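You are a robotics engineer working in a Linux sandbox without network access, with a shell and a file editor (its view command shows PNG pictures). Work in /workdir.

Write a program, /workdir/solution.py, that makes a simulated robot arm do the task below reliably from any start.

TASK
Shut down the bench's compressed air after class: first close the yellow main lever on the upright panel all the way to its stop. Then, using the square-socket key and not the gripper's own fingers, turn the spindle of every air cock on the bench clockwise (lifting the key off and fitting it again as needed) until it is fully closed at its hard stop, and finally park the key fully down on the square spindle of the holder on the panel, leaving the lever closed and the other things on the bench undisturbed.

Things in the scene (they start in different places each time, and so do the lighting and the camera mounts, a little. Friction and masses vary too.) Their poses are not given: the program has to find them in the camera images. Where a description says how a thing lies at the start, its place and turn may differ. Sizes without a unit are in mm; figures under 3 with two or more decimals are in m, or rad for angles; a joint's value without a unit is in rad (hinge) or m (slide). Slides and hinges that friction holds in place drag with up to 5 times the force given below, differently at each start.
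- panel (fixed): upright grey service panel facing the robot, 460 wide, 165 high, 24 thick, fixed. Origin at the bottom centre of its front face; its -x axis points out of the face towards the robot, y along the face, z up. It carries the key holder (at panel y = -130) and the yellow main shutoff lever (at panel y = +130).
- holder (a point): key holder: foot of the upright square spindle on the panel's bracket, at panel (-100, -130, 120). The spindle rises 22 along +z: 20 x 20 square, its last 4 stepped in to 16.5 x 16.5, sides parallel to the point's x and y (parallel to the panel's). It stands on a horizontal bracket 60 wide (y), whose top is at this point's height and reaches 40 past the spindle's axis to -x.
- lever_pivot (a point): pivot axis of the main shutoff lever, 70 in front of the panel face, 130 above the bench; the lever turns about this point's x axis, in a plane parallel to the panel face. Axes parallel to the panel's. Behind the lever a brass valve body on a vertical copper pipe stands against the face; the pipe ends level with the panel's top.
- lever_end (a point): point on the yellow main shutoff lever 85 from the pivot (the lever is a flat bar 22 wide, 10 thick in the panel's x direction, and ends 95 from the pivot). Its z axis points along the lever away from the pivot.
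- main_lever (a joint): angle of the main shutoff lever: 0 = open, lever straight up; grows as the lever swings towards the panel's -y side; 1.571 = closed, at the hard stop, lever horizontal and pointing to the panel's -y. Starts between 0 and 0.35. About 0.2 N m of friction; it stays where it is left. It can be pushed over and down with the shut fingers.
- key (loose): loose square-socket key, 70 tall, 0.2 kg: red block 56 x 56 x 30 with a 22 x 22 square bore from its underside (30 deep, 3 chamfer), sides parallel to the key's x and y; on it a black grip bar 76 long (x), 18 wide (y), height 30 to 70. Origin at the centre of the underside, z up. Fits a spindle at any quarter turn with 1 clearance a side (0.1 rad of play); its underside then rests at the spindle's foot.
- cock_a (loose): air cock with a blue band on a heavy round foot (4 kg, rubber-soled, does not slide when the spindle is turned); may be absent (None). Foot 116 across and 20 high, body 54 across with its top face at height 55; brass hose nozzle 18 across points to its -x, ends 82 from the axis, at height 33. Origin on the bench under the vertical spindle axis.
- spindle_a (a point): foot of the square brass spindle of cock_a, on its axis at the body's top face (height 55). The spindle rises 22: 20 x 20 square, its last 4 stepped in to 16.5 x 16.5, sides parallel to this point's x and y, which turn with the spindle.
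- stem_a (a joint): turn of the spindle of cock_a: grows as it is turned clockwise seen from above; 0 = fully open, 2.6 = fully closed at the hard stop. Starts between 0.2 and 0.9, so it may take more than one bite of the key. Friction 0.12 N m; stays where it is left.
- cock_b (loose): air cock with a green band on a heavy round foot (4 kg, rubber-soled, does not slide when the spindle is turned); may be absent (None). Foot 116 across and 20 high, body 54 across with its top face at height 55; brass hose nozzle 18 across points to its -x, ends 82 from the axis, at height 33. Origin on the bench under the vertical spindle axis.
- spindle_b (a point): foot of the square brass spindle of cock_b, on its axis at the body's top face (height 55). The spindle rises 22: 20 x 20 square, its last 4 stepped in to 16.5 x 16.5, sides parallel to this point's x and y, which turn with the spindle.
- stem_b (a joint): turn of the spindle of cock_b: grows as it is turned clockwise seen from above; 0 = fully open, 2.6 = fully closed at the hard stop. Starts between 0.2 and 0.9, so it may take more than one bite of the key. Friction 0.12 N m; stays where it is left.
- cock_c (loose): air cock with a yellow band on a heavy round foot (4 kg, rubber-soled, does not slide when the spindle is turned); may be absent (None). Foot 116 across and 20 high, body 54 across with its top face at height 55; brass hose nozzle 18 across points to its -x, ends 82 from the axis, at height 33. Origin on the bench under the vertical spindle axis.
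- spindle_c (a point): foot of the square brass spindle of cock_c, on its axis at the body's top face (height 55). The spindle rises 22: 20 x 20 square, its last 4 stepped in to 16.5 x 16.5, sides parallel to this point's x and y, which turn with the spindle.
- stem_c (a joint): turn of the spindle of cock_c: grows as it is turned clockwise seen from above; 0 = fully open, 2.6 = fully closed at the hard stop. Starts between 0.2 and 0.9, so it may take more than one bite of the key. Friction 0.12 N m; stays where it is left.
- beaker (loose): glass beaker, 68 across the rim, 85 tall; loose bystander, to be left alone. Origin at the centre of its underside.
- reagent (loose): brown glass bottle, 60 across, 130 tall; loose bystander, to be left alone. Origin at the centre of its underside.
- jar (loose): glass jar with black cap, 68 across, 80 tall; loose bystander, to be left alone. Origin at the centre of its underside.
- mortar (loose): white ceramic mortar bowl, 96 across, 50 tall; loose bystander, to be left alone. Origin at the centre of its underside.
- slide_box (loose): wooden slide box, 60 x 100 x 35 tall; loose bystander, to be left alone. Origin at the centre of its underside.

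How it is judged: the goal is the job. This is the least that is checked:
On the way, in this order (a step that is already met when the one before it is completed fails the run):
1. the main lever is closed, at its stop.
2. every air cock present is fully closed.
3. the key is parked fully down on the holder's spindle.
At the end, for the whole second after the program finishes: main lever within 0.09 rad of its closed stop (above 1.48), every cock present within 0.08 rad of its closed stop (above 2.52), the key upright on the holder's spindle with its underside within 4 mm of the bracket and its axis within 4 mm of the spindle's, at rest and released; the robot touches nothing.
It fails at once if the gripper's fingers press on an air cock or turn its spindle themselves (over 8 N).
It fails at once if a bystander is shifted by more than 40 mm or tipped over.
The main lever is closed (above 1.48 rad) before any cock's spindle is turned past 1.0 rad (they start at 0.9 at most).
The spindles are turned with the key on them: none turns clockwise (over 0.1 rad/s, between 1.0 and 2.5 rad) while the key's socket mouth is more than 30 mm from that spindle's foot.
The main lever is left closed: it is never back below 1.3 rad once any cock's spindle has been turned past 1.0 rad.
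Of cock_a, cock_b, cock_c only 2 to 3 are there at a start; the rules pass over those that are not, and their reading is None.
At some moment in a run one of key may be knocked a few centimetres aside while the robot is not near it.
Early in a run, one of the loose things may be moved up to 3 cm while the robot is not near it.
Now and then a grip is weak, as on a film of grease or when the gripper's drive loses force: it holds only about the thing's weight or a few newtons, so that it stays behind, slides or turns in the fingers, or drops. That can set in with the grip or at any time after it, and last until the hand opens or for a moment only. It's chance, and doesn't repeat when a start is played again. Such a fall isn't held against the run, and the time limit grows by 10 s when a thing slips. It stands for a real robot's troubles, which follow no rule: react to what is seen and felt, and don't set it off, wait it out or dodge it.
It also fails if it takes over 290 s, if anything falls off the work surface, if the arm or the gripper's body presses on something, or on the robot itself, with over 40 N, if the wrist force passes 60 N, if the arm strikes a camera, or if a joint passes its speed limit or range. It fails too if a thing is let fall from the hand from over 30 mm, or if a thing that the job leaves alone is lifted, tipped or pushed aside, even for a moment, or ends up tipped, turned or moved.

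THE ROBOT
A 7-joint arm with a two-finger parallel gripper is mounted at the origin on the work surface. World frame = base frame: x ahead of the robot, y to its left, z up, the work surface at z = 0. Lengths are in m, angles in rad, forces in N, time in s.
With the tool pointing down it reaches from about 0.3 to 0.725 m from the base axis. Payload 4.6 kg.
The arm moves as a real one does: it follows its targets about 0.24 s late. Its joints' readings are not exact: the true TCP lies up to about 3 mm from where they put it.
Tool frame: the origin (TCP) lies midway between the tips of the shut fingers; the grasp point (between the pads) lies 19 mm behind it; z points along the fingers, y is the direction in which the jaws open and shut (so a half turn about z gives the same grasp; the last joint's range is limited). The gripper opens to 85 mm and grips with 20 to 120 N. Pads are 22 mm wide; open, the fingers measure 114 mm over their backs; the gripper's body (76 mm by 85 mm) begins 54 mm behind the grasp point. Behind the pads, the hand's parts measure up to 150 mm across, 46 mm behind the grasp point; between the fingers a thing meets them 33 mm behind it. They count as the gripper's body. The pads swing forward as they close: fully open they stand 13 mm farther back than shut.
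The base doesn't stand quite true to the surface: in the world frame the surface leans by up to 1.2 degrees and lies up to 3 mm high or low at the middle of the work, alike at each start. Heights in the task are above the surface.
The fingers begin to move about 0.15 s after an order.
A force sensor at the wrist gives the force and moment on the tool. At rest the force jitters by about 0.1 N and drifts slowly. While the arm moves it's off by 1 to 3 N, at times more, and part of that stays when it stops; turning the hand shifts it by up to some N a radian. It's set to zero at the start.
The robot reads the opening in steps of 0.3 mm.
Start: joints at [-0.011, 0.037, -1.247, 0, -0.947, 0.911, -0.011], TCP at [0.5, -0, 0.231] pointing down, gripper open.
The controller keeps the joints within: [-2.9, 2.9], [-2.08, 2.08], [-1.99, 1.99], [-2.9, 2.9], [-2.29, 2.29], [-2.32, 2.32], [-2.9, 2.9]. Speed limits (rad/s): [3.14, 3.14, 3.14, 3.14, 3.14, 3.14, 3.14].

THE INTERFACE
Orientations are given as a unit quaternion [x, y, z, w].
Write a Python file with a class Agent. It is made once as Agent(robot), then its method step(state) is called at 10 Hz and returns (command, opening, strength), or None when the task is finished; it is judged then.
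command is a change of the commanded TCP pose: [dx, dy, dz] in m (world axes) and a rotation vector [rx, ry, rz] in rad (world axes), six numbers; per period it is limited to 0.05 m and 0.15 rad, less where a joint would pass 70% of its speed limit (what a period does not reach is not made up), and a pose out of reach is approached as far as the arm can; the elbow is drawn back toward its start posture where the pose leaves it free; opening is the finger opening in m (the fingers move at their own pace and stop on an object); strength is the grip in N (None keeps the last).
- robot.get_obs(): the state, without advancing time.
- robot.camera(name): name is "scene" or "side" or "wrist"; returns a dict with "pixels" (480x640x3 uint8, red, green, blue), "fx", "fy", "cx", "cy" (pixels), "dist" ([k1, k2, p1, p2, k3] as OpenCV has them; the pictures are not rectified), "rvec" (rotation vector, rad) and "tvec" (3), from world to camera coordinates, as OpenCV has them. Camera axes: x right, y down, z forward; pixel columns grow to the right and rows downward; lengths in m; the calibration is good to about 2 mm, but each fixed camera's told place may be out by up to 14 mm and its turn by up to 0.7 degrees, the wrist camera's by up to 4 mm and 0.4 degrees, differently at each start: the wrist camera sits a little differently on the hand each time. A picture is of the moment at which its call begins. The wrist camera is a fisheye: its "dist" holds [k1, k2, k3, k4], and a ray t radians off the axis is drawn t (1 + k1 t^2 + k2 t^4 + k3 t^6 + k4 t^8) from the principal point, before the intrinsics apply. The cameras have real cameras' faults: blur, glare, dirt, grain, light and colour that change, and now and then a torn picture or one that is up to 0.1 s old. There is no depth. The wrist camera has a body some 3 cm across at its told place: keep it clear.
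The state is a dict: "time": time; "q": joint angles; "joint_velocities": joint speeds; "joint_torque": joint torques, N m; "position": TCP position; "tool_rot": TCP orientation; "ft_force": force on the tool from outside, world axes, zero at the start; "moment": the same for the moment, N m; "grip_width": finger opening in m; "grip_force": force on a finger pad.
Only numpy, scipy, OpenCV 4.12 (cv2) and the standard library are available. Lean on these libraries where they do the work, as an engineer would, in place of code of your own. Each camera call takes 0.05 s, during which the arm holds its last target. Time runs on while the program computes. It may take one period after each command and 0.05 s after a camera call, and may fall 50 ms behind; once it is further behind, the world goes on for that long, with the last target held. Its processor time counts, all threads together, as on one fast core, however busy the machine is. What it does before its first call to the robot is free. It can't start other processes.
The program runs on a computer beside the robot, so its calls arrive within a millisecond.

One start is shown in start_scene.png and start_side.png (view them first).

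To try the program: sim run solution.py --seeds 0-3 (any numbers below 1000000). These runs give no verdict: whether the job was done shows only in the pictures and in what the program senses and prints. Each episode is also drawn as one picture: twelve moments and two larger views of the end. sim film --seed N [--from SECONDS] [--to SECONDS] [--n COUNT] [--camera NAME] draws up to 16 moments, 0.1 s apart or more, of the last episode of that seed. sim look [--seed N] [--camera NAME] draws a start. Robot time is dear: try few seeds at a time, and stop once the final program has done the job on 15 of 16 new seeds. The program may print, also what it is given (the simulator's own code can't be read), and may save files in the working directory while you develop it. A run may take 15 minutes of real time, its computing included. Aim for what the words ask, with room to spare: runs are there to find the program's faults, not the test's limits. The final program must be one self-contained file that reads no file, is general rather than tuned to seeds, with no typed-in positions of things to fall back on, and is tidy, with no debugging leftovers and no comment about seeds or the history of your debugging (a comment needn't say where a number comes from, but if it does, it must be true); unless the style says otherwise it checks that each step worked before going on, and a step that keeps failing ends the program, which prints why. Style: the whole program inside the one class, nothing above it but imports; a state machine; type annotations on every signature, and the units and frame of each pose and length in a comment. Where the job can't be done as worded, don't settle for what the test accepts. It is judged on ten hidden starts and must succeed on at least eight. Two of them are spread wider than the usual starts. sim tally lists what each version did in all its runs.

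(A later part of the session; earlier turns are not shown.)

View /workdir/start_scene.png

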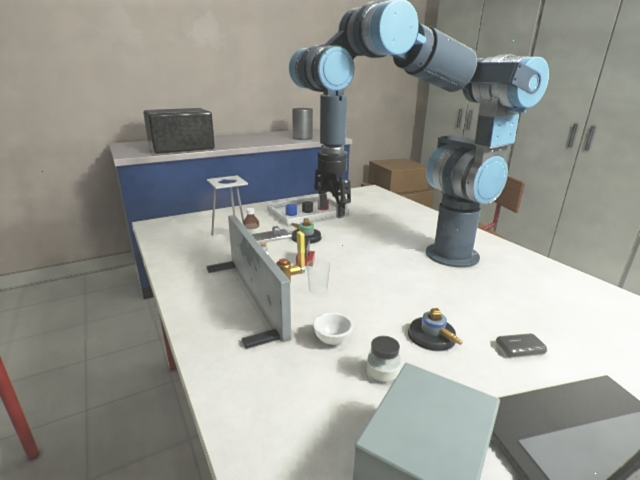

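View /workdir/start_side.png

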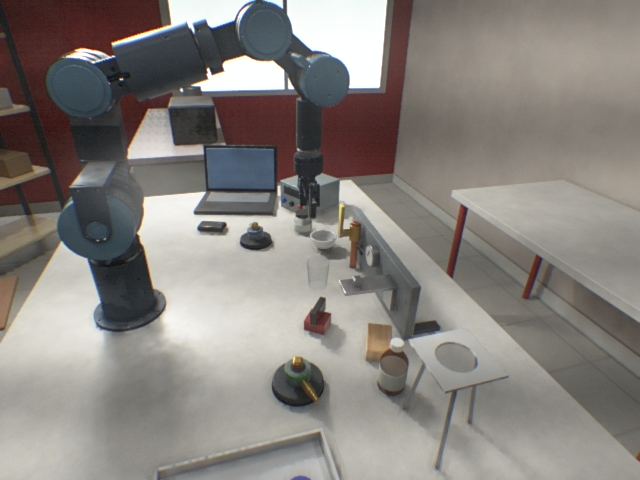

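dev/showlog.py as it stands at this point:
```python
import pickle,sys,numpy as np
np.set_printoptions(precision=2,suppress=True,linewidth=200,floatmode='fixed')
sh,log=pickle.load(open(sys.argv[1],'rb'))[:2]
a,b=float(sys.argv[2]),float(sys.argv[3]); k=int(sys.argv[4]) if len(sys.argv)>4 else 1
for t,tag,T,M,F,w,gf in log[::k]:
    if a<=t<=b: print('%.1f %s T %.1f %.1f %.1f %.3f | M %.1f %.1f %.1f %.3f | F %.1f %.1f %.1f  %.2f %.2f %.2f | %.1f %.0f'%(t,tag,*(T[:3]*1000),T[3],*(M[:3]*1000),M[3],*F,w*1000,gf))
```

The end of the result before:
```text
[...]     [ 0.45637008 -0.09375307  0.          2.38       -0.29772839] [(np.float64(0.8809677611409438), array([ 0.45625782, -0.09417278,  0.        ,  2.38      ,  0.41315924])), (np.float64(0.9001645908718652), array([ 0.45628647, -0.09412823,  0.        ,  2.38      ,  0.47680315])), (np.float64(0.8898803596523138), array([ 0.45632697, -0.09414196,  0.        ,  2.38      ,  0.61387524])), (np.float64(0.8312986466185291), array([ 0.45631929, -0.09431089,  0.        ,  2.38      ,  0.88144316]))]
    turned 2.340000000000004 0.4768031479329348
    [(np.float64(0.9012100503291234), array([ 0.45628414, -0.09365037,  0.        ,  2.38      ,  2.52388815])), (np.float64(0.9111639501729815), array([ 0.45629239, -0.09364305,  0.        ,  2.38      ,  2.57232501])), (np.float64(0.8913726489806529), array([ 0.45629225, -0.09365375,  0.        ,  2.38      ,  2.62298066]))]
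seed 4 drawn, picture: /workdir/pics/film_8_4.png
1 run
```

```bash
cd /workdir; python3 dev/showlog.py data/e1.pkl 22 31 2; python3 dev/showlog.py data/e1.pkl 38 42 3;  python3 dev/showlog.py data/e1.pkl 50 64; python3 - <<'E'
import pickle,numpy as np,cv2
sh,_=pickle.load(open('data/e1.pkl','rb'))
print([s['tag'] for s in sh])
w=[s for s in sh[6:] if s['tag'] not in('side','scene')]
im=[cv2.resize(s['pixels'][110:350,180:460,::-1],None,fx=2.2,fy=2.2,interpolation=cv2.INTER_CUBIC) for s in w]
cv2.imwrite('m0.png',np.vstack([np.hstack(im[i:i+3]) for i in (0,3,6)]))
E
```

View /workdir/m0.png

View /workdir/pics/film_8_4.png

```text
22.1  T 578.5 121.0 189.0 0.045 | M 578.2 131.8 195.7 0.046 | F -3.1 6.3 13.0  0.94 0.65 -0.05 | -0.0 6
22.3  T 578.8 115.9 184.9 0.045 | M 578.5 126.0 192.6 0.045 | F -3.1 4.6 15.1  0.62 0.72 -0.05 | -0.0 6
22.5  T 579.0 111.1 180.4 0.045 | M 578.9 120.6 189.0 0.045 | F -4.1 3.0 17.8  0.36 0.79 -0.03 | -0.0 7
22.7  T 579.2 106.8 175.4 0.045 | M 579.2 115.1 184.9 0.045 | F -4.1 0.1 19.1  -0.19 0.84 -0.04 | -0.0 7
22.9  T 579.3 103.0 170.1 0.045 | M 579.4 110.1 180.3 0.044 | F -4.1 -3.1 19.6  -0.73 0.82 -0.02 | 0.0 7
23.1  T 579.5 99.6 164.5 0.045 | M 579.7 105.5 175.2 0.044 | F -3.8 -4.9 19.4  -1.13 0.79 -0.02 | 0.0 7
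23.3  T 579.6 96.8 158.6 0.045 | M 579.8 101.5 169.8 0.044 | F -3.2 -6.4 19.0  -1.46 0.70 -0.04 | 0.0 7
23.5  T 579.7 94.5 152.5 0.045 | M 579.9 98.1 163.9 0.043 | F -1.9 -7.6 17.6  -1.68 0.38 -0.03 | 0.0 7
23.7  T 579.7 94.2 151.5 0.045 | M 580.0 95.3 157.9 0.043 | F -0.4 -8.6 16.1  -1.78 0.01 0.01 | 0.0 7
23.9  T 579.7 93.9 150.5 0.045 | M 580.1 93.8 154.3 0.043 | F 0.4 -7.8 15.3  -1.67 -0.04 0.00 | 0.0 7
24.1  T 579.8 93.6 149.5 0.045 | M 580.1 93.3 152.8 0.043 | F 0.2 -7.7 15.0  -1.65 -0.02 0.00 | 0.0 7
24.3  T 579.8 93.3 148.6 0.045 | M 580.2 93.0 151.9 0.043 | F -0.2 -7.8 14.7  -1.66 0.05 0.00 | 0.0 7
24.5  T 579.8 93.1 147.6 0.045 | M 580.2 92.7 151.0 0.043 | F -0.3 -7.6 14.4  -1.64 0.08 -0.00 | 0.0 7
24.7  T 579.8 92.9 146.6 0.045 | M 580.2 92.5 150.1 0.043 | F -0.5 -7.4 14.3  -1.64 0.12 -0.01 | 0.0 7
24.9  T 579.8 92.6 145.6 0.045 | M 580.2 92.2 149.1 0.043 | F -0.5 -7.9 14.2  -1.68 0.12 0.01 | 0.0 7
25.1  T 579.8 92.4 144.6 0.045 | M 580.2 92.0 148.1 0.043 | F -0.3 -8.2 14.0  -1.73 0.10 -0.02 | 0.0 7
25.3  T 579.8 92.2 143.6 0.045 | M 580.2 91.7 147.1 0.043 | F -0.1 -8.2 14.0  -1.76 0.05 -0.02 | 0.0 7
25.5  T 579.8 92.0 142.6 0.045 | M 580.2 91.5 146.1 0.043 | F -0.1 -8.7 13.9  -1.79 0.01 -0.01 | 0.0 7
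25.7  T 579.8 91.9 141.6 0.045 | M 580.3 91.3 145.1 0.043 | F 0.6 -8.5 14.0  -1.76 -0.06 -0.01 | 0.0 7
25.9  T 579.8 91.7 140.6 0.045 | M 580.3 91.1 144.1 0.043 | F 0.5 -8.5 14.6  -1.72 -0.02 0.00 | 0.0 7
26.1  T 579.8 91.6 145.8 0.045 | M 580.4 91.1 143.7 0.043 | F -3.8 -7.2 29.3  -1.53 0.82 -0.02 | 0.0 14
26.3  T 579.8 91.6 179.3 0.045 | M 580.4 91.1 143.9 0.044 | F -2.9 -3.6 9.2  -0.76 0.66 0.00 | 0.0 5
26.5  T 579.8 91.6 200.0 0.045 | M 579.7 91.0 159.3 0.044 | F -0.7 0.0 -0.5  0.01 0.00 0.01 | 0.0 0
26.7  T 579.8 91.6 200.0 0.045 | M 580.5 91.5 187.1 0.044 | F 0.5 0.5 -0.1  0.03 0.02 -0.01 | 0.0 0
26.9  T 579.8 91.6 200.0 0.045 | M 580.0 91.7 197.6 0.045 | F 0.1 0.4 0.0  0.02 0.00 0.00 | 0.0 0
27.1  T 579.8 91.6 200.0 0.045 | M 579.8 91.7 199.5 0.045 | F 0.1 0.4 0.0  0.01 -0.00 -0.01 | 0.0 0
27.3  T 560.7 92.6 200.0 0.045 | M 579.8 91.7 199.9 0.045 | F 0.4 0.4 -0.1  0.02 -0.03 0.01 | 0.0 0
27.5  T 514.6 94.8 200.0 0.045 | M 572.4 92.1 200.3 0.045 | F 1.1 0.0 -0.7  -0.00 -0.06 -0.01 | 0.0 0
27.7  T 468.5 97.0 200.0 0.045 | M 542.1 93.7 200.8 0.045 | F -0.0 -0.3 -0.6  0.02 -0.04 0.01 | 0.0 0
27.9  T 449.4 97.9 200.0 0.045 | M 497.7 96.1 201.4 0.045 | F -0.2 -0.5 1.0  0.01 0.04 0.00 | 0.0 0
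28.1  T 449.4 97.9 200.0 0.045 | M 463.3 97.6 201.2 0.046 | F -0.9 0.8 -0.3  -0.01 0.02 -0.01 | 0.0 0
28.3  T 449.4 97.9 200.0 0.045 | M 452.2 98.0 200.4 0.045 | F 0.6 -0.0 -0.2  0.00 -0.01 -0.00 | 0.0 0
28.5  T 449.4 97.9 200.0 0.045 | M 450.0 98.0 200.0 0.045 | F 0.4 -0.2 0.3  -0.02 -0.00 0.01 | 0.0 0
28.7 key T 449.6 97.9 200.0 0.053 | M 449.6 98.0 200.0 0.045 | F 0.3 -0.4 0.4  -0.02 0.01 0.01 | 0.0 0
29.2 key T 450.6 97.3 200.0 0.117 | M 449.5 98.0 200.0 0.046 | F 0.3 -0.2 0.4  0.01 -0.02 0.02 | 5.9 0
29.4 key T 452.4 96.2 200.0 0.239 | M 449.4 98.0 199.8 0.081 | F 0.4 -0.2 -0.0  0.01 -0.02 -0.00 | 35.9 0
29.6 key T 455.1 94.6 200.0 0.409 | M 450.7 97.3 199.5 0.166 | F 0.2 -0.4 -0.3  0.00 -0.02 0.00 | 45.0 0
29.8 key T 458.2 92.8 200.0 0.610 | M 452.8 96.0 199.5 0.304 | F 0.7 -0.8 0.5  -0.01 -0.00 0.00 | 45.0 0
30.0 key T 461.6 90.8 200.0 0.827 | M 455.6 94.4 199.5 0.483 | F 0.9 -0.5 0.2  -0.00 -0.03 0.01 | 45.0 0
30.2 key T 464.8 88.9 200.0 1.038 | M 458.8 92.5 199.5 0.688 | F 0.7 -0.7 0.5  0.01 -0.01 0.00 | 45.0 0
30.4 key T 467.8 87.2 200.0 1.226 | M 462.1 90.6 199.5 0.900 | F 1.2 0.8 -1.0  -0.01 -0.04 0.01 | 45.0 0
30.6 key T 470.0 85.9 200.0 1.374 | M 465.3 88.7 199.5 1.102 | F 1.5 -0.6 0.4  -0.02 -0.03 0.01 | 45.0 0
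30.8 key T 471.5 85.0 200.0 1.468 | M 467.9 87.2 199.5 1.274 | F 1.3 -0.5 0.7  -0.02 -0.04 0.01 | 45.0 0
31.0 key T 472.0 84.7 200.0 1.500 | M 469.9 86.0 199.5 1.401 | F 1.3 -0.0 -0.6  0.01 -0.02 0.01 | 45.0 0
38.2 lift T 485.2 163.1 200.0 1.500 | M 485.2 163.1 199.0 1.500 | F 1.8 -0.7 -2.6  -0.00 -0.05 0.02 | 16.3 98
38.5 cock T 484.9 161.4 200.0 1.499 | M 485.2 163.2 199.9 1.500 | F 1.8 -0.5 -2.7  -0.02 -0.07 0.04 | 16.3 98
39.1 cock T 480.4 135.9 200.0 1.485 | M 484.6 160.9 200.5 1.499 | F 1.6 -0.1 -2.6  0.05 -0.07 0.02 | 16.3 98
39.4 cock T 470.9 82.7 200.0 1.456 | M 480.7 137.1 200.2 1.486 | F 1.5 0.5 -2.2  0.05 -0.05 0.02 | 16.3 98
39.7 cock T 457.6 7.7 200.0 1.415 | M 472.2 86.4 200.2 1.458 | F 2.2 0.1 -2.7  0.06 -0.05 0.01 | 16.3 98
40.0 cock T 441.9 -80.6 200.0 1.367 | M 459.8 13.9 200.2 1.419 | F 1.7 0.3 -2.4  0.02 -0.06 0.01 | 16.3 98
40.3 cock T 425.5 -172.4 200.0 1.317 | M 444.8 -72.4 200.2 1.371 | F 2.0 -0.0 -3.0  0.01 -0.04 0.03 | 16.3 98
40.6 cock T 410.4 -257.4 200.0 1.270 | M 428.0 -162.9 199.6 1.321 | F 1.6 -0.1 -2.9  0.01 -0.05 -0.00 | 16.3 98
40.9 cock T 398.2 -325.9 200.0 1.233 | M 412.5 -247.9 199.7 1.274 | F 2.2 -0.4 -3.0  -0.02 -0.04 0.01 | 16.3 98
41.2 cock T 390.3 -370.4 200.0 1.208 | M 399.3 -317.9 199.8 1.236 | F 1.3 0.0 -2.3  -0.04 -0.04 0.03 | 16.3 97
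41.5 cock T 387.6 -385.8 200.0 1.200 | M 391.1 -364.6 199.9 1.211 | F 2.0 -0.7 -2.5  -0.04 -0.04 0.01 | 16.3 97
41.8 cock T 387.6 -385.8 200.0 1.200 | M 388.0 -383.2 200.0 1.201 | F 1.6 -0.5 -2.7  -0.03 -0.05 0.02 | 16.3 97
50.1 insert T 456.3 -94.2 113.2 1.903 | M 456.3 -94.1 115.2 1.903 | F 1.5 -0.4 -2.4  -0.04 0.07 0.05 | 16.3 98
50.2 insert T 456.3 -94.2 112.6 1.903 | M 456.3 -94.1 114.6 1.903 | F 1.6 -0.4 -2.8  -0.04 0.08 0.03 | 16.3 98
50.3 insert T 456.3 -94.2 112.0 1.903 | M 456.3 -94.1 114.0 1.903 | F 1.1 -0.2 -2.7  -0.06 0.08 -0.03 | 16.3 98
50.4 insert T 456.3 -94.2 111.4 1.903 | M 456.3 -94.2 113.4 1.903 | F 1.3 -0.0 -2.8  -0.04 0.11 0.04 | 16.3 98
50.5 insert T 456.3 -94.2 110.8 1.903 | M 456.3 -94.2 112.8 1.903 | F 1.5 -0.1 -3.0  -0.03 0.10 0.06 | 16.3 98
50.6 insert T 456.2 -94.2 110.2 1.903 | M 456.3 -94.2 112.2 1.903 | F 1.6 -0.1 -2.9  -0.05 0.08 -0.05 | 16.3 98
50.7 insert T 456.2 -94.2 109.6 1.903 | M 456.3 -94.2 111.6 1.903 | F 1.7 -0.2 -2.9  -0.03 0.08 0.01 | 16.3 98
50.8 insert T 456.2 -94.3 109.0 1.903 | M 456.3 -94.2 111.0 1.903 | F 1.7 -0.3 -3.0  -0.02 0.07 0.07 | 16.3 98
50.9 insert T 456.2 -94.3 108.4 1.903 | M 456.3 -94.2 110.4 1.903 | F 1.9 -0.2 -3.1  -0.03 0.05 -0.03 | 16.3 98
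51.0 insert T 456.2 -94.3 107.8 1.903 | M 456.3 -94.2 109.8 1.903 | F 2.0 -0.2 -3.2  -0.02 0.01 -0.05 | 16.3 98
51.1 insert T 456.2 -94.3 107.2 1.903 | M 456.3 -94.2 109.2 1.903 | F 2.3 -0.3 -2.9  -0.01 0.01 0.07 | 16.3 98
51.2 insert T 456.2 -94.3 106.6 1.903 | M 456.3 -94.2 108.6 1.903 | F 2.4 0.1 -2.9  -0.02 -0.01 0.06 | 16.3 98
51.3 insert T 456.2 -94.3 106.0 1.903 | M 456.3 -94.2 108.0 1.903 | F 2.2 0.3 -3.1  -0.00 -0.02 -0.03 | 16.3 98
51.4 insert T 456.2 -94.3 105.4 1.903 | M 456.3 -94.2 107.4 1.903 | F 2.1 0.2 -2.6  -0.02 -0.01 -0.04 | 16.3 98
51.5 insert T 456.2 -94.3 104.8 1.903 | M 456.3 -94.3 106.8 1.903 | F 2.0 0.4 -2.6  0.01 -0.02 0.05 | 16.3 98
51.6 insert T 456.2 -94.3 104.2 1.903 | M 456.3 -94.3 106.2 1.903 | F 2.1 -0.1 -2.7  -0.02 -0.01 0.07 | 16.3 98
51.7 insert T 456.2 -94.3 103.6 1.903 | M 456.3 -94.3 105.6 1.903 | F 2.1 0.1 -2.9  -0.02 -0.01 -0.00 | 16.3 98
51.8 insert T 456.2 -94.3 103.0 1.903 | M 456.3 -94.3 105.0 1.903 | F 2.1 -0.1 -2.6  -0.01 -0.03 -0.04 | 16.3 98
51.9 insert T 456.2 -94.3 102.4 1.903 | M 456.3 -94.3 104.4 1.903 | F 2.1 -0.1 -2.5  -0.01 -0.04 0.00 | 16.3 98
52.0 insert T 456.2 -94.3 101.8 1.903 | M 456.3 -94.3 103.8 1.903 | F 2.1 0.2 -2.5  0.02 -0.04 0.07 | 16.3 98
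52.1 insert T 456.2 -94.3 101.2 1.903 | M 456.3 -94.3 103.2 1.903 | F 2.1 -0.1 -2.4  -0.03 -0.03 0.05 | 16.3 98
52.2 insert T 456.2 -94.3 100.6 1.903 | M 456.3 -94.3 102.6 1.903 | F 2.1 0.1 -2.7  -0.00 -0.03 -0.02 | 16.3 98
52.3 insert T 456.2 -94.3 100.0 1.903 | M 456.3 -94.3 102.0 1.903 | F 1.9 0.0 -2.5  0.01 -0.03 -0.02 | 16.3 98
52.4 insert T 456.2 -94.3 99.4 1.903 | M 456.3 -94.3 101.4 1.903 | F 1.8 -0.4 -2.4  0.00 -0.03 0.04 | 16.3 98
52.5 insert T 456.2 -94.3 98.8 1.903 | M 456.3 -94.3 100.8 1.903 | F 1.9 -0.0 -2.8  -0.00 -0.04 0.08 | 16.3 98
52.6 insert T 456.2 -94.3 98.2 1.903 | M 456.3 -94.3 100.2 1.903 | F 1.8 -0.1 -2.9  -0.02 -0.04 0.00 | 16.3 98
52.7 insert T 456.2 -94.4 97.6 1.903 | M 456.3 -94.3 99.6 1.903 | F 2.1 -0.2 -2.8  -0.00 -0.05 -0.06 | 16.3 98
52.8 insert T 456.2 -94.4 97.6 1.903 | M 456.3 -94.3 99.4 1.903 | F -2.2 0.3 12.9  0.07 0.61 0.01 | 16.3 100
52.9 insert T 456.2 -94.4 97.6 1.903 | M 456.4 -94.4 99.4 1.903 | F -5.6 1.3 24.1  0.24 1.21 0.00 | 16.3 102
53.0 insert T 456.2 -94.4 97.6 1.903 | M 456.4 -94.4 99.4 1.903 | F -7.6 1.8 30.3  0.31 1.59 -0.02 | 16.3 102
53.1 insert T 456.2 -94.4 97.6 1.903 | M 456.4 -94.4 99.4 1.903 | F -8.7 1.9 33.4  0.38 1.79 -0.01 | 16.3 103
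53.2 insert T 456.2 -94.4 97.6 1.903 | M 456.4 -94.4 99.3 1.903 | F -9.3 2.1 35.1  0.38 1.92 -0.01 | 16.3 103
53.3 insert T 456.2 -94.4 97.6 1.903 | M 456.4 -94.4 99.3 1.903 | F -9.8 2.2 36.0  0.39 2.00 -0.02 | 16.3 103
53.4 insert T 456.2 -94.4 100.8 1.903 | M 456.4 -94.4 99.3 1.903 | F -10.0 2.2 36.7  0.38 2.07 -0.02 | 16.3 103
53.5 insert T 456.2 -94.4 100.8 1.903 | M 456.4 -94.4 99.3 1.903 | F -10.2 2.2 37.0  0.39 2.09 -0.02 | 16.3 103
53.6 insert T 456.2 -94.4 100.8 1.903 | M 456.4 -94.4 99.4 1.903 | F -7.8 1.3 24.7  0.27 1.73 -0.03 | 16.3 102
53.7 insert T 456.2 -94.4 100.8 1.903 | M 456.4 -94.4 99.4 1.903 | F -2.0 0.3 8.4  0.10 0.61 0.00 | 16.3 100
53.8 insert T 456.2 -94.4 100.8 1.903 | M 456.4 -94.4 99.5 1.903 | F 0.9 -0.7 0.2  -0.11 0.12 -0.03 | 16.3 98
53.9 insert T 456.2 -94.4 100.8 1.903 | M 456.3 -94.3 99.7 1.903 | F 1.9 -0.1 -2.7  0.00 -0.05 -0.00 | 16.3 98
54.0 insert T 456.2 -94.4 100.8 1.903 | M 456.3 -94.4 100.0 1.903 | F 1.7 -0.2 -2.6  -0.02 0.02 -0.04 | 16.3 98
54.1 turn T 456.2 -94.4 100.8 1.843 | M 456.3 -94.4 100.3 1.903 | F 1.8 -0.2 -2.7  0.00 0.01 0.03 | 16.3 98
54.3 turn T 456.2 -94.4 100.8 1.783 | M 456.3 -94.4 100.7 1.903 | F 1.7 -0.1 -2.8  -0.01 -0.00 -0.03 | 16.3 98
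54.4 turn T 456.2 -94.4 100.8 1.723 | M 456.3 -94.4 100.8 1.884 | F 2.4 -0.1 -2.5  -0.00 -0.08 0.01 | 16.3 98
54.5 turn T 456.2 -94.4 100.8 1.663 | M 456.4 -94.4 100.8 1.845 | F 1.8 -0.2 -2.9  0.01 -0.07 0.02 | 16.3 98
54.6 turn T 456.2 -94.4 100.8 1.603 | M 456.3 -94.4 100.8 1.795 | F 1.1 -0.7 -2.8  -0.09 0.19 0.06 | 16.3 98
54.7 turn T 456.1 -94.5 100.8 1.543 | M 456.0 -94.3 100.8 1.739 | F -1.1 -1.5 -2.6  -0.44 0.51 0.08 | 16.3 98
54.8 turn T 456.0 -94.5 100.8 1.483 | M 456.0 -94.3 100.8 1.681 | F -0.1 -1.8 -3.0  -0.34 0.35 0.22 | 16.3 98
54.9 turn T 455.9 -94.6 100.8 1.423 | M 456.0 -94.4 100.8 1.622 | F -0.3 -1.2 -4.6  -0.23 0.30 0.19 | 16.3 98
55.0 turn T 455.9 -94.6 100.8 1.363 | M 456.0 -94.4 100.9 1.562 | F 0.9 -0.5 -6.7  -0.08 0.22 0.12 | 16.3 98
55.1 turn T 455.9 -94.6 100.8 1.303 | M 456.0 -94.4 101.0 1.502 | F 1.9 0.1 -7.1  0.06 0.11 0.20 | 16.3 98
55.2 turn T 455.9 -94.6 100.8 1.243 | M 456.0 -94.4 101.0 1.442 | F 1.0 -0.1 -7.5  0.14 0.12 0.18 | 16.3 98
55.3 turn T 455.8 -94.6 100.8 1.183 | M 456.0 -94.5 101.1 1.382 | F 0.9 0.8 -6.8  0.22 0.06 0.12 | 16.3 98
55.4 turn T 455.8 -94.6 100.8 1.123 | M 456.0 -94.5 101.1 1.323 | F 0.8 0.9 -7.0  0.25 0.07 0.23 | 16.3 98
55.5 turn T 455.8 -94.5 100.8 1.063 | M 456.1 -94.5 101.2 1.263 | F 0.9 0.7 -6.9  0.26 0.05 0.16 | 16.3 98
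55.6 turn T 455.7 -94.5 100.8 1.003 | M 456.1 -94.5 101.3 1.202 | F 0.8 0.9 -6.8  0.26 0.06 0.14 | 16.3 98
55.7 turn T 455.7 -94.5 100.8 0.943 | M 456.1 -94.5 101.3 1.143 | F 0.8 0.8 -6.8  0.26 0.00 0.25 | 16.3 98
55.8 turn T 455.7 -94.5 100.8 0.883 | M 456.1 -94.5 101.4 1.082 | F 1.0 0.5 -6.8  0.24 -0.07 0.15 | 16.3 98
55.9 turn T 455.6 -94.5 100.8 0.823 | M 456.1 -94.5 101.4 1.022 | F 2.0 0.7 -6.4  0.20 -0.23 0.18 | 16.3 98
56.0 turn T 455.7 -94.5 100.8 0.763 | M 456.1 -94.5 101.4 0.962 | F 2.2 0.5 -7.0  0.16 -0.30 0.21 | 16.3 98
56.1 turn T 455.7 -94.5 100.8 0.703 | M 456.1 -94.5 101.5 0.902 | F 3.1 0.4 -6.8  0.11 -0.42 0.12 | 16.3 98
56.2 turn T 455.7 -94.5 100.8 0.643 | M 456.1 -94.5 101.5 0.842 | F 3.3 -0.5 -8.0  0.08 -0.45 0.23 | 16.3 98
56.3 turn T 455.7 -94.5 100.8 0.583 | M 456.1 -94.5 101.5 0.782 | F 2.9 -0.2 -7.7  0.05 -0.55 0.14 | 16.3 98
56.4 turn T 455.8 -94.5 100.8 0.523 | M 456.1 -94.5 101.5 0.722 | F 3.8 -1.1 -7.3  -0.05 -0.61 0.16 | 16.3 98
56.5 turn T 455.8 -94.6 100.8 0.463 | M 456.1 -94.5 101.5 0.662 | F 3.7 -0.7 -6.8  -0.14 -0.67 0.17 | 16.3 98
56.6 turn T 455.9 -94.6 100.8 0.403 | M 456.1 -94.5 101.5 0.602 | F 4.2 -1.4 -6.6  -0.17 -0.77 0.20 | 16.3 98
56.7 turn T 456.0 -94.7 100.8 0.343 | M 456.1 -94.5 101.5 0.542 | F 4.5 -2.1 -7.0  -0.28 -0.82 0.25 | 16.3 98
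56.8 turn T 456.1 -94.7 100.8 0.283 | M 456.1 -94.5 101.5 0.482 | F 4.4 -2.0 -6.2  -0.37 -0.86 0.25 | 16.3 98
56.9 turn T 456.1 -94.8 100.8 0.223 | M 456.1 -94.5 101.5 0.422 | F 4.6 -1.6 -6.3  -0.28 -0.95 0.21 | 16.3 98
57.0 turn T 456.2 -94.8 100.8 0.163 | M 456.1 -94.6 101.5 0.362 | F 4.8 -2.0 -5.6  -0.28 -0.99 0.22 | 16.3 98
57.1 turn T 456.3 -94.9 100.8 0.103 | M 456.2 -94.6 101.5 0.302 | F 4.1 -1.4 -6.0  -0.19 -0.94 0.22 | 16.3 98
57.2 turn T 456.3 -94.9 100.8 0.043 | M 456.2 -94.6 101.5 0.242 | F 3.7 -1.3 -3.3  -0.13 -0.84 0.17 | 16.3 98
57.3 turn T 456.4 -95.0 100.8 -0.017 | M 456.2 -94.7 101.5 0.182 | F 3.4 -0.9 -3.0  -0.09 -0.68 0.18 | 16.3 98
57.4 turn T 456.4 -95.0 100.8 -0.077 | M 456.3 -94.7 101.5 0.122 | F 3.2 -0.5 -3.3  -0.01 -0.59 0.23 | 16.3 98
57.5 turn T 456.4 -95.0 100.8 -0.092 | M 456.3 -94.7 101.5 0.062 | F 2.3 -0.6 -1.8  -0.03 -0.46 0.11 | 16.3 99
57.6 turn T 456.4 -95.0 100.8 -0.107 | M 456.3 -94.8 101.4 0.003 | F 1.8 -0.1 -2.1  0.01 -0.42 0.19 | 16.3 99
57.7 turn T 456.4 -95.0 100.8 -0.122 | M 456.3 -94.8 101.4 -0.044 | F 1.8 0.2 -1.8  -0.02 -0.38 0.11 | 16.3 99
57.8 turn T 456.4 -95.0 100.8 -0.137 | M 456.4 -94.8 101.4 -0.074 | F 1.8 0.3 -1.2  0.00 -0.26 0.12 | 16.3 99
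57.9 turn T 456.3 -95.0 100.8 -0.152 | M 456.4 -94.8 101.3 -0.097 | F 0.9 0.2 0.6  0.12 -0.10 0.15 | 16.3 99
58.0 turn T 456.3 -95.0 100.8 -0.167 | M 456.4 -94.9 101.2 -0.115 | F 0.5 1.1 0.5  0.19 -0.04 0.18 | 16.3 99
58.1 turn T 456.2 -95.0 100.8 -0.182 | M 456.4 -94.9 101.1 -0.131 | F 0.1 0.8 0.4  0.21 -0.02 0.15 | 16.3 99
58.2 turn T 456.2 -94.9 100.8 -0.197 | M 456.5 -94.9 101.1 -0.147 | F -0.5 1.1 0.6  0.23 0.04 0.11 | 16.3 99
58.3 turn T 456.1 -94.9 100.8 -0.212 | M 456.5 -94.9 101.1 -0.162 | F 0.2 0.7 0.4  0.22 0.06 0.16 | 16.3 99
58.4 turn T 456.0 -94.9 100.8 -0.227 | M 456.5 -94.9 101.1 -0.177 | F 0.0 0.7 0.3  0.17 0.05 0.15 | 16.3 99
58.5 turn T 456.0 -94.9 100.8 -0.242 | M 456.5 -94.9 101.1 -0.193 | F 0.2 0.7 0.4  0.17 0.05 0.10 | 16.3 99
58.6 turn T 456.0 -94.9 100.8 -0.257 | M 456.4 -94.9 101.0 -0.208 | F 1.4 0.2 0.9  0.06 -0.24 0.15 | 16.3 99
58.7 turn T 456.0 -94.9 100.8 -0.272 | M 456.3 -94.9 100.9 -0.223 | F 2.7 1.4 0.9  0.14 -0.52 0.15 | 16.3 99
58.8 turn T 456.0 -94.8 100.8 -0.287 | M 456.3 -94.9 100.9 -0.238 | F 3.5 1.0 0.2  0.13 -0.75 0.12 | 16.3 99
58.9 turn T 456.1 -94.8 100.8 -0.302 | M 456.2 -94.9 100.9 -0.253 | F 3.7 1.3 -0.1  0.16 -0.79 0.18 | 16.3 99
59.0 turn T 456.1 -94.8 100.8 -0.317 | M 456.2 -94.9 100.9 -0.268 | F 3.4 1.0 -0.2  0.15 -0.77 0.18 | 16.3 99
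59.1 turn T 456.2 -94.7 100.8 -0.332 | M 456.2 -94.9 100.9 -0.283 | F 3.8 1.4 -0.3  0.20 -0.81 0.15 | 16.3 99
59.2 turn T 456.2 -94.7 100.8 -0.347 | M 456.2 -94.9 100.9 -0.298 | F 3.5 1.7 -0.6  0.22 -0.80 0.12 | 16.3 99
59.3 turn T 456.3 -94.7 100.8 -0.362 | M 456.2 -94.9 100.9 -0.313 | F 3.7 1.3 -0.3  0.23 -0.81 0.19 | 16.3 99
59.4 turn T 456.3 -94.6 100.8 -0.377 | M 456.2 -94.9 100.9 -0.328 | F 3.5 1.5 -0.8  0.24 -0.80 0.17 | 16.3 99
59.5 turn T 456.4 -94.6 100.8 -0.392 | M 456.2 -94.9 100.9 -0.343 | F 4.0 1.2 -1.8  0.16 -0.85 0.36 | 16.3 99
59.6 turn T 456.4 -94.6 100.8 -0.407 | M 456.2 -94.9 100.9 -0.357 | F 4.2 0.6 -2.3  0.05 -0.85 0.50 | 16.3 99
59.7 turn T 456.5 -94.6 100.8 -0.422 | M 456.2 -94.9 100.9 -0.372 | F 4.1 -0.2 0.3  -0.19 -0.87 0.65 | 16.3 99
59.8 turn T 456.5 -94.6 100.8 -0.437 | M 456.2 -94.8 100.8 -0.387 | F 4.2 -1.4 3.4  -0.36 -0.91 0.82 | 16.3 99
59.9 turn T 456.5 -94.6 100.8 -0.437 | M 456.3 -94.8 100.8 -0.402 | F 3.4 -2.3 3.2  -0.56 -0.73 1.00 | 16.3 100
60.0 turn T 456.5 -94.6 100.8 -0.437 | M 456.3 -94.8 100.8 -0.417 | F 2.3 -2.3 3.2  -0.62 -0.48 1.08 | 16.3 100
60.1 turn T 456.5 -94.6 100.8 -0.437 | M 456.4 -94.8 100.7 -0.427 | F 1.4 -2.6 3.7  -0.69 -0.28 1.24 | 16.3 100
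60.2 turn T 456.5 -94.6 100.8 -0.437 | M 456.4 -94.8 100.7 -0.433 | F 1.1 -2.3 3.8  -0.67 -0.24 1.20 | 16.3 100
60.3 turn T 456.5 -94.6 100.8 -0.437 | M 456.4 -94.8 100.7 -0.435 | F 0.8 -2.7 3.6  -0.73 -0.15 1.27 | 16.3 100
60.4 turn T 456.5 -94.6 100.8 -0.437 | M 456.4 -94.8 100.7 -0.436 | F 1.2 -2.9 2.9  -0.76 -0.25 1.30 | 16.3 100
60.5 back T 456.5 -94.6 100.8 -0.356 | M 456.4 -94.8 100.7 -0.436 | F 1.3 -3.0 2.3  -0.80 -0.31 1.31 | 16.3 100
60.6 back T 456.5 -94.6 100.8 -0.356 | M 456.4 -94.8 100.8 -0.437 | F 1.1 -3.0 1.9  -0.81 -0.28 1.28 | 16.3 100
60.7 back T 456.5 -94.6 100.8 -0.356 | M 456.4 -94.8 100.8 -0.414 | F 1.0 -2.6 1.3  -0.72 -0.30 0.71 | 16.3 99
60.8 back T 456.5 -94.6 100.8 -0.356 | M 456.4 -94.8 100.7 -0.387 | F 1.3 -2.6 -0.1  -0.74 -0.32 0.44 | 16.3 99
60.9 back T 456.5 -94.6 100.8 -0.356 | M 456.4 -94.8 100.7 -0.371 | F 1.8 -3.0 -1.4  -0.68 -0.34 0.36 | 16.3 99
61.0 back T 456.5 -94.6 100.8 -0.356 | M 456.4 -94.8 100.7 -0.363 | F 1.1 -2.9 -2.0  -0.69 -0.26 0.31 | 16.3 99
61.1 back T 456.5 -94.6 100.8 -0.356 | M 456.4 -94.8 100.7 -0.360 | F 0.9 -2.9 -2.4  -0.72 -0.24 0.29 | 16.3 99
61.2 back T 456.5 -94.6 100.8 -0.356 | M 456.4 -94.8 100.7 -0.358 | F 0.9 -3.6 -2.6  -0.88 -0.23 0.27 | 16.3 98
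61.3 up T 456.5 -94.6 101.5 -0.356 | M 456.4 -94.7 100.7 -0.357 | F 0.8 -3.9 -2.7  -0.97 -0.20 0.25 | 16.3 98
61.4 up T 456.5 -94.6 103.5 -0.356 | M 456.4 -94.7 100.7 -0.357 | F 0.7 -4.5 -2.7  -1.06 -0.18 0.24 | 16.3 98
61.5 up T 456.5 -94.6 106.8 -0.356 | M 456.4 -94.7 100.8 -0.357 | F 1.3 -5.0 -7.3  -1.14 -0.30 0.29 | 16.3 98
61.6 up T 456.5 -94.6 111.3 -0.356 | M 456.4 -94.7 101.1 -0.357 | F 2.4 -5.5 -13.4  -1.19 -0.53 0.37 | 16.3 98
61.7 up T 456.5 -94.6 116.8 -0.356 | M 456.4 -94.7 102.6 -0.357 | F 2.0 -4.9 -11.9  -1.10 -0.35 0.34 | 16.3 98
61.8 up T 456.5 -94.6 123.3 -0.356 | M 456.4 -94.7 105.5 -0.357 | F 2.0 -4.4 -10.8  -1.01 -0.29 0.28 | 16.3 98
61.9 up T 456.5 -94.6 130.5 -0.356 | M 456.4 -94.7 110.0 -0.357 | F 1.1 -3.2 -7.9  -0.86 -0.14 0.20 | 16.3 98
62.0 up T 456.5 -94.6 138.3 -0.356 | M 456.5 -94.6 115.7 -0.357 | F -1.0 -2.0 -4.7  -0.56 0.09 0.05 | 16.3 99
62.1 up T 456.5 -94.6 146.3 -0.356 | M 456.8 -94.3 122.1 -0.356 | F 0.3 0.7 -3.0  0.04 -0.03 0.01 | 16.3 99
62.2 up T 456.5 -94.6 154.5 -0.356 | M 456.8 -94.2 129.0 -0.356 | F 0.2 -0.4 -2.8  0.01 -0.02 -0.00 | 16.3 99
62.3 up T 456.5 -94.6 162.6 -0.356 | M 456.8 -94.2 136.5 -0.356 | F 0.2 0.1 -3.1  0.02 -0.01 -0.00 | 16.3 99
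62.4 up T 456.5 -94.6 170.3 -0.356 | M 456.8 -94.2 144.3 -0.356 | F 0.3 0.1 -2.9  0.02 -0.01 -0.00 | 16.3 99
62.5 up T 456.5 -94.6 177.5 -0.356 | M 456.8 -94.2 152.3 -0.356 | F 0.6 0.3 -3.0  -0.01 -0.03 0.02 | 16.3 99
62.6 up T 456.5 -94.6 184.0 -0.356 | M 456.8 -94.3 160.2 -0.356 | F 0.3 0.9 -2.8  0.01 -0.02 0.00 | 16.3 99
62.7 up T 456.5 -94.6 189.5 -0.356 | M 456.8 -94.4 167.9 -0.357 | F 0.1 0.7 -2.9  0.01 0.01 0.00 | 16.3 99
62.8 up T 456.5 -94.6 194.0 -0.356 | M 456.7 -94.5 175.1 -0.357 | F 0.2 0.6 -2.4  0.01 -0.02 -0.00 | 16.3 99
62.9 up T 456.5 -94.6 197.3 -0.356 | M 456.7 -94.6 181.6 -0.357 | F 0.4 0.1 -2.9  0.02 -0.02 0.00 | 16.3 99
63.0 up T 456.5 -94.6 199.3 -0.356 | M 456.7 -94.6 187.3 -0.357 | F -0.1 0.0 -2.5  0.01 -0.01 0.00 | 16.3 99
63.1 up T 456.5 -94.6 200.0 -0.356 | M 456.6 -94.6 191.9 -0.357 | F 0.3 0.5 -2.4  0.02 -0.01 -0.00 | 16.3 99
63.2 up T 456.5 -94.6 200.0 -0.356 | M 456.6 -94.6 195.5 -0.357 | F 0.3 0.8 -2.4  0.02 -0.02 -0.01 | 16.3 99
63.3 up T 456.5 -94.6 200.0 -0.356 | M 456.6 -94.6 197.9 -0.357 | F -0.1 0.1 -2.7  0.03 -0.02 0.00 | 16.3 99
63.4 up T 456.5 -94.6 200.0 -0.356 | M 456.6 -94.6 199.2 -0.357 | F 0.1 0.4 -2.9  0.04 -0.02 -0.00 | 16.3 99
63.5 up T 456.5 -94.6 200.0 -0.356 | M 456.6 -94.6 199.8 -0.357 | F 0.3 0.4 -2.6  0.01 -0.01 0.01 | 16.3 99
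63.6 up T 456.5 -94.6 200.0 -0.356 | M 456.6 -94.6 200.0 -0.357 | F 0.4 0.5 -2.7  0.02 -0.00 -0.02 | 16.3 99
63.7 up T 456.5 -94.6 200.0 -0.356 | M 456.6 -94.6 200.1 -0.357 | F 0.3 0.4 -2.7  0.03 -0.00 -0.00 | 16.3 99
63.8 up T 451.8 -92.3 200.0 -0.356 | M 456.6 -94.6 200.1 -0.357 | F 0.4 0.3 -2.7  0.01 -0.01 -0.01 | 16.3 99
63.9 up T 438.9 -85.9 200.0 -0.356 | M 456.5 -94.6 200.0 -0.357 | F 0.6 0.3 -2.5  0.03 -0.03 -0.02 | 16.3 99
['', '', '', '', '', '', '', 'key', 'key', 'close', 'lift', 'side', 'scene', 'cock', 'cock', 'insert', 'up']
```

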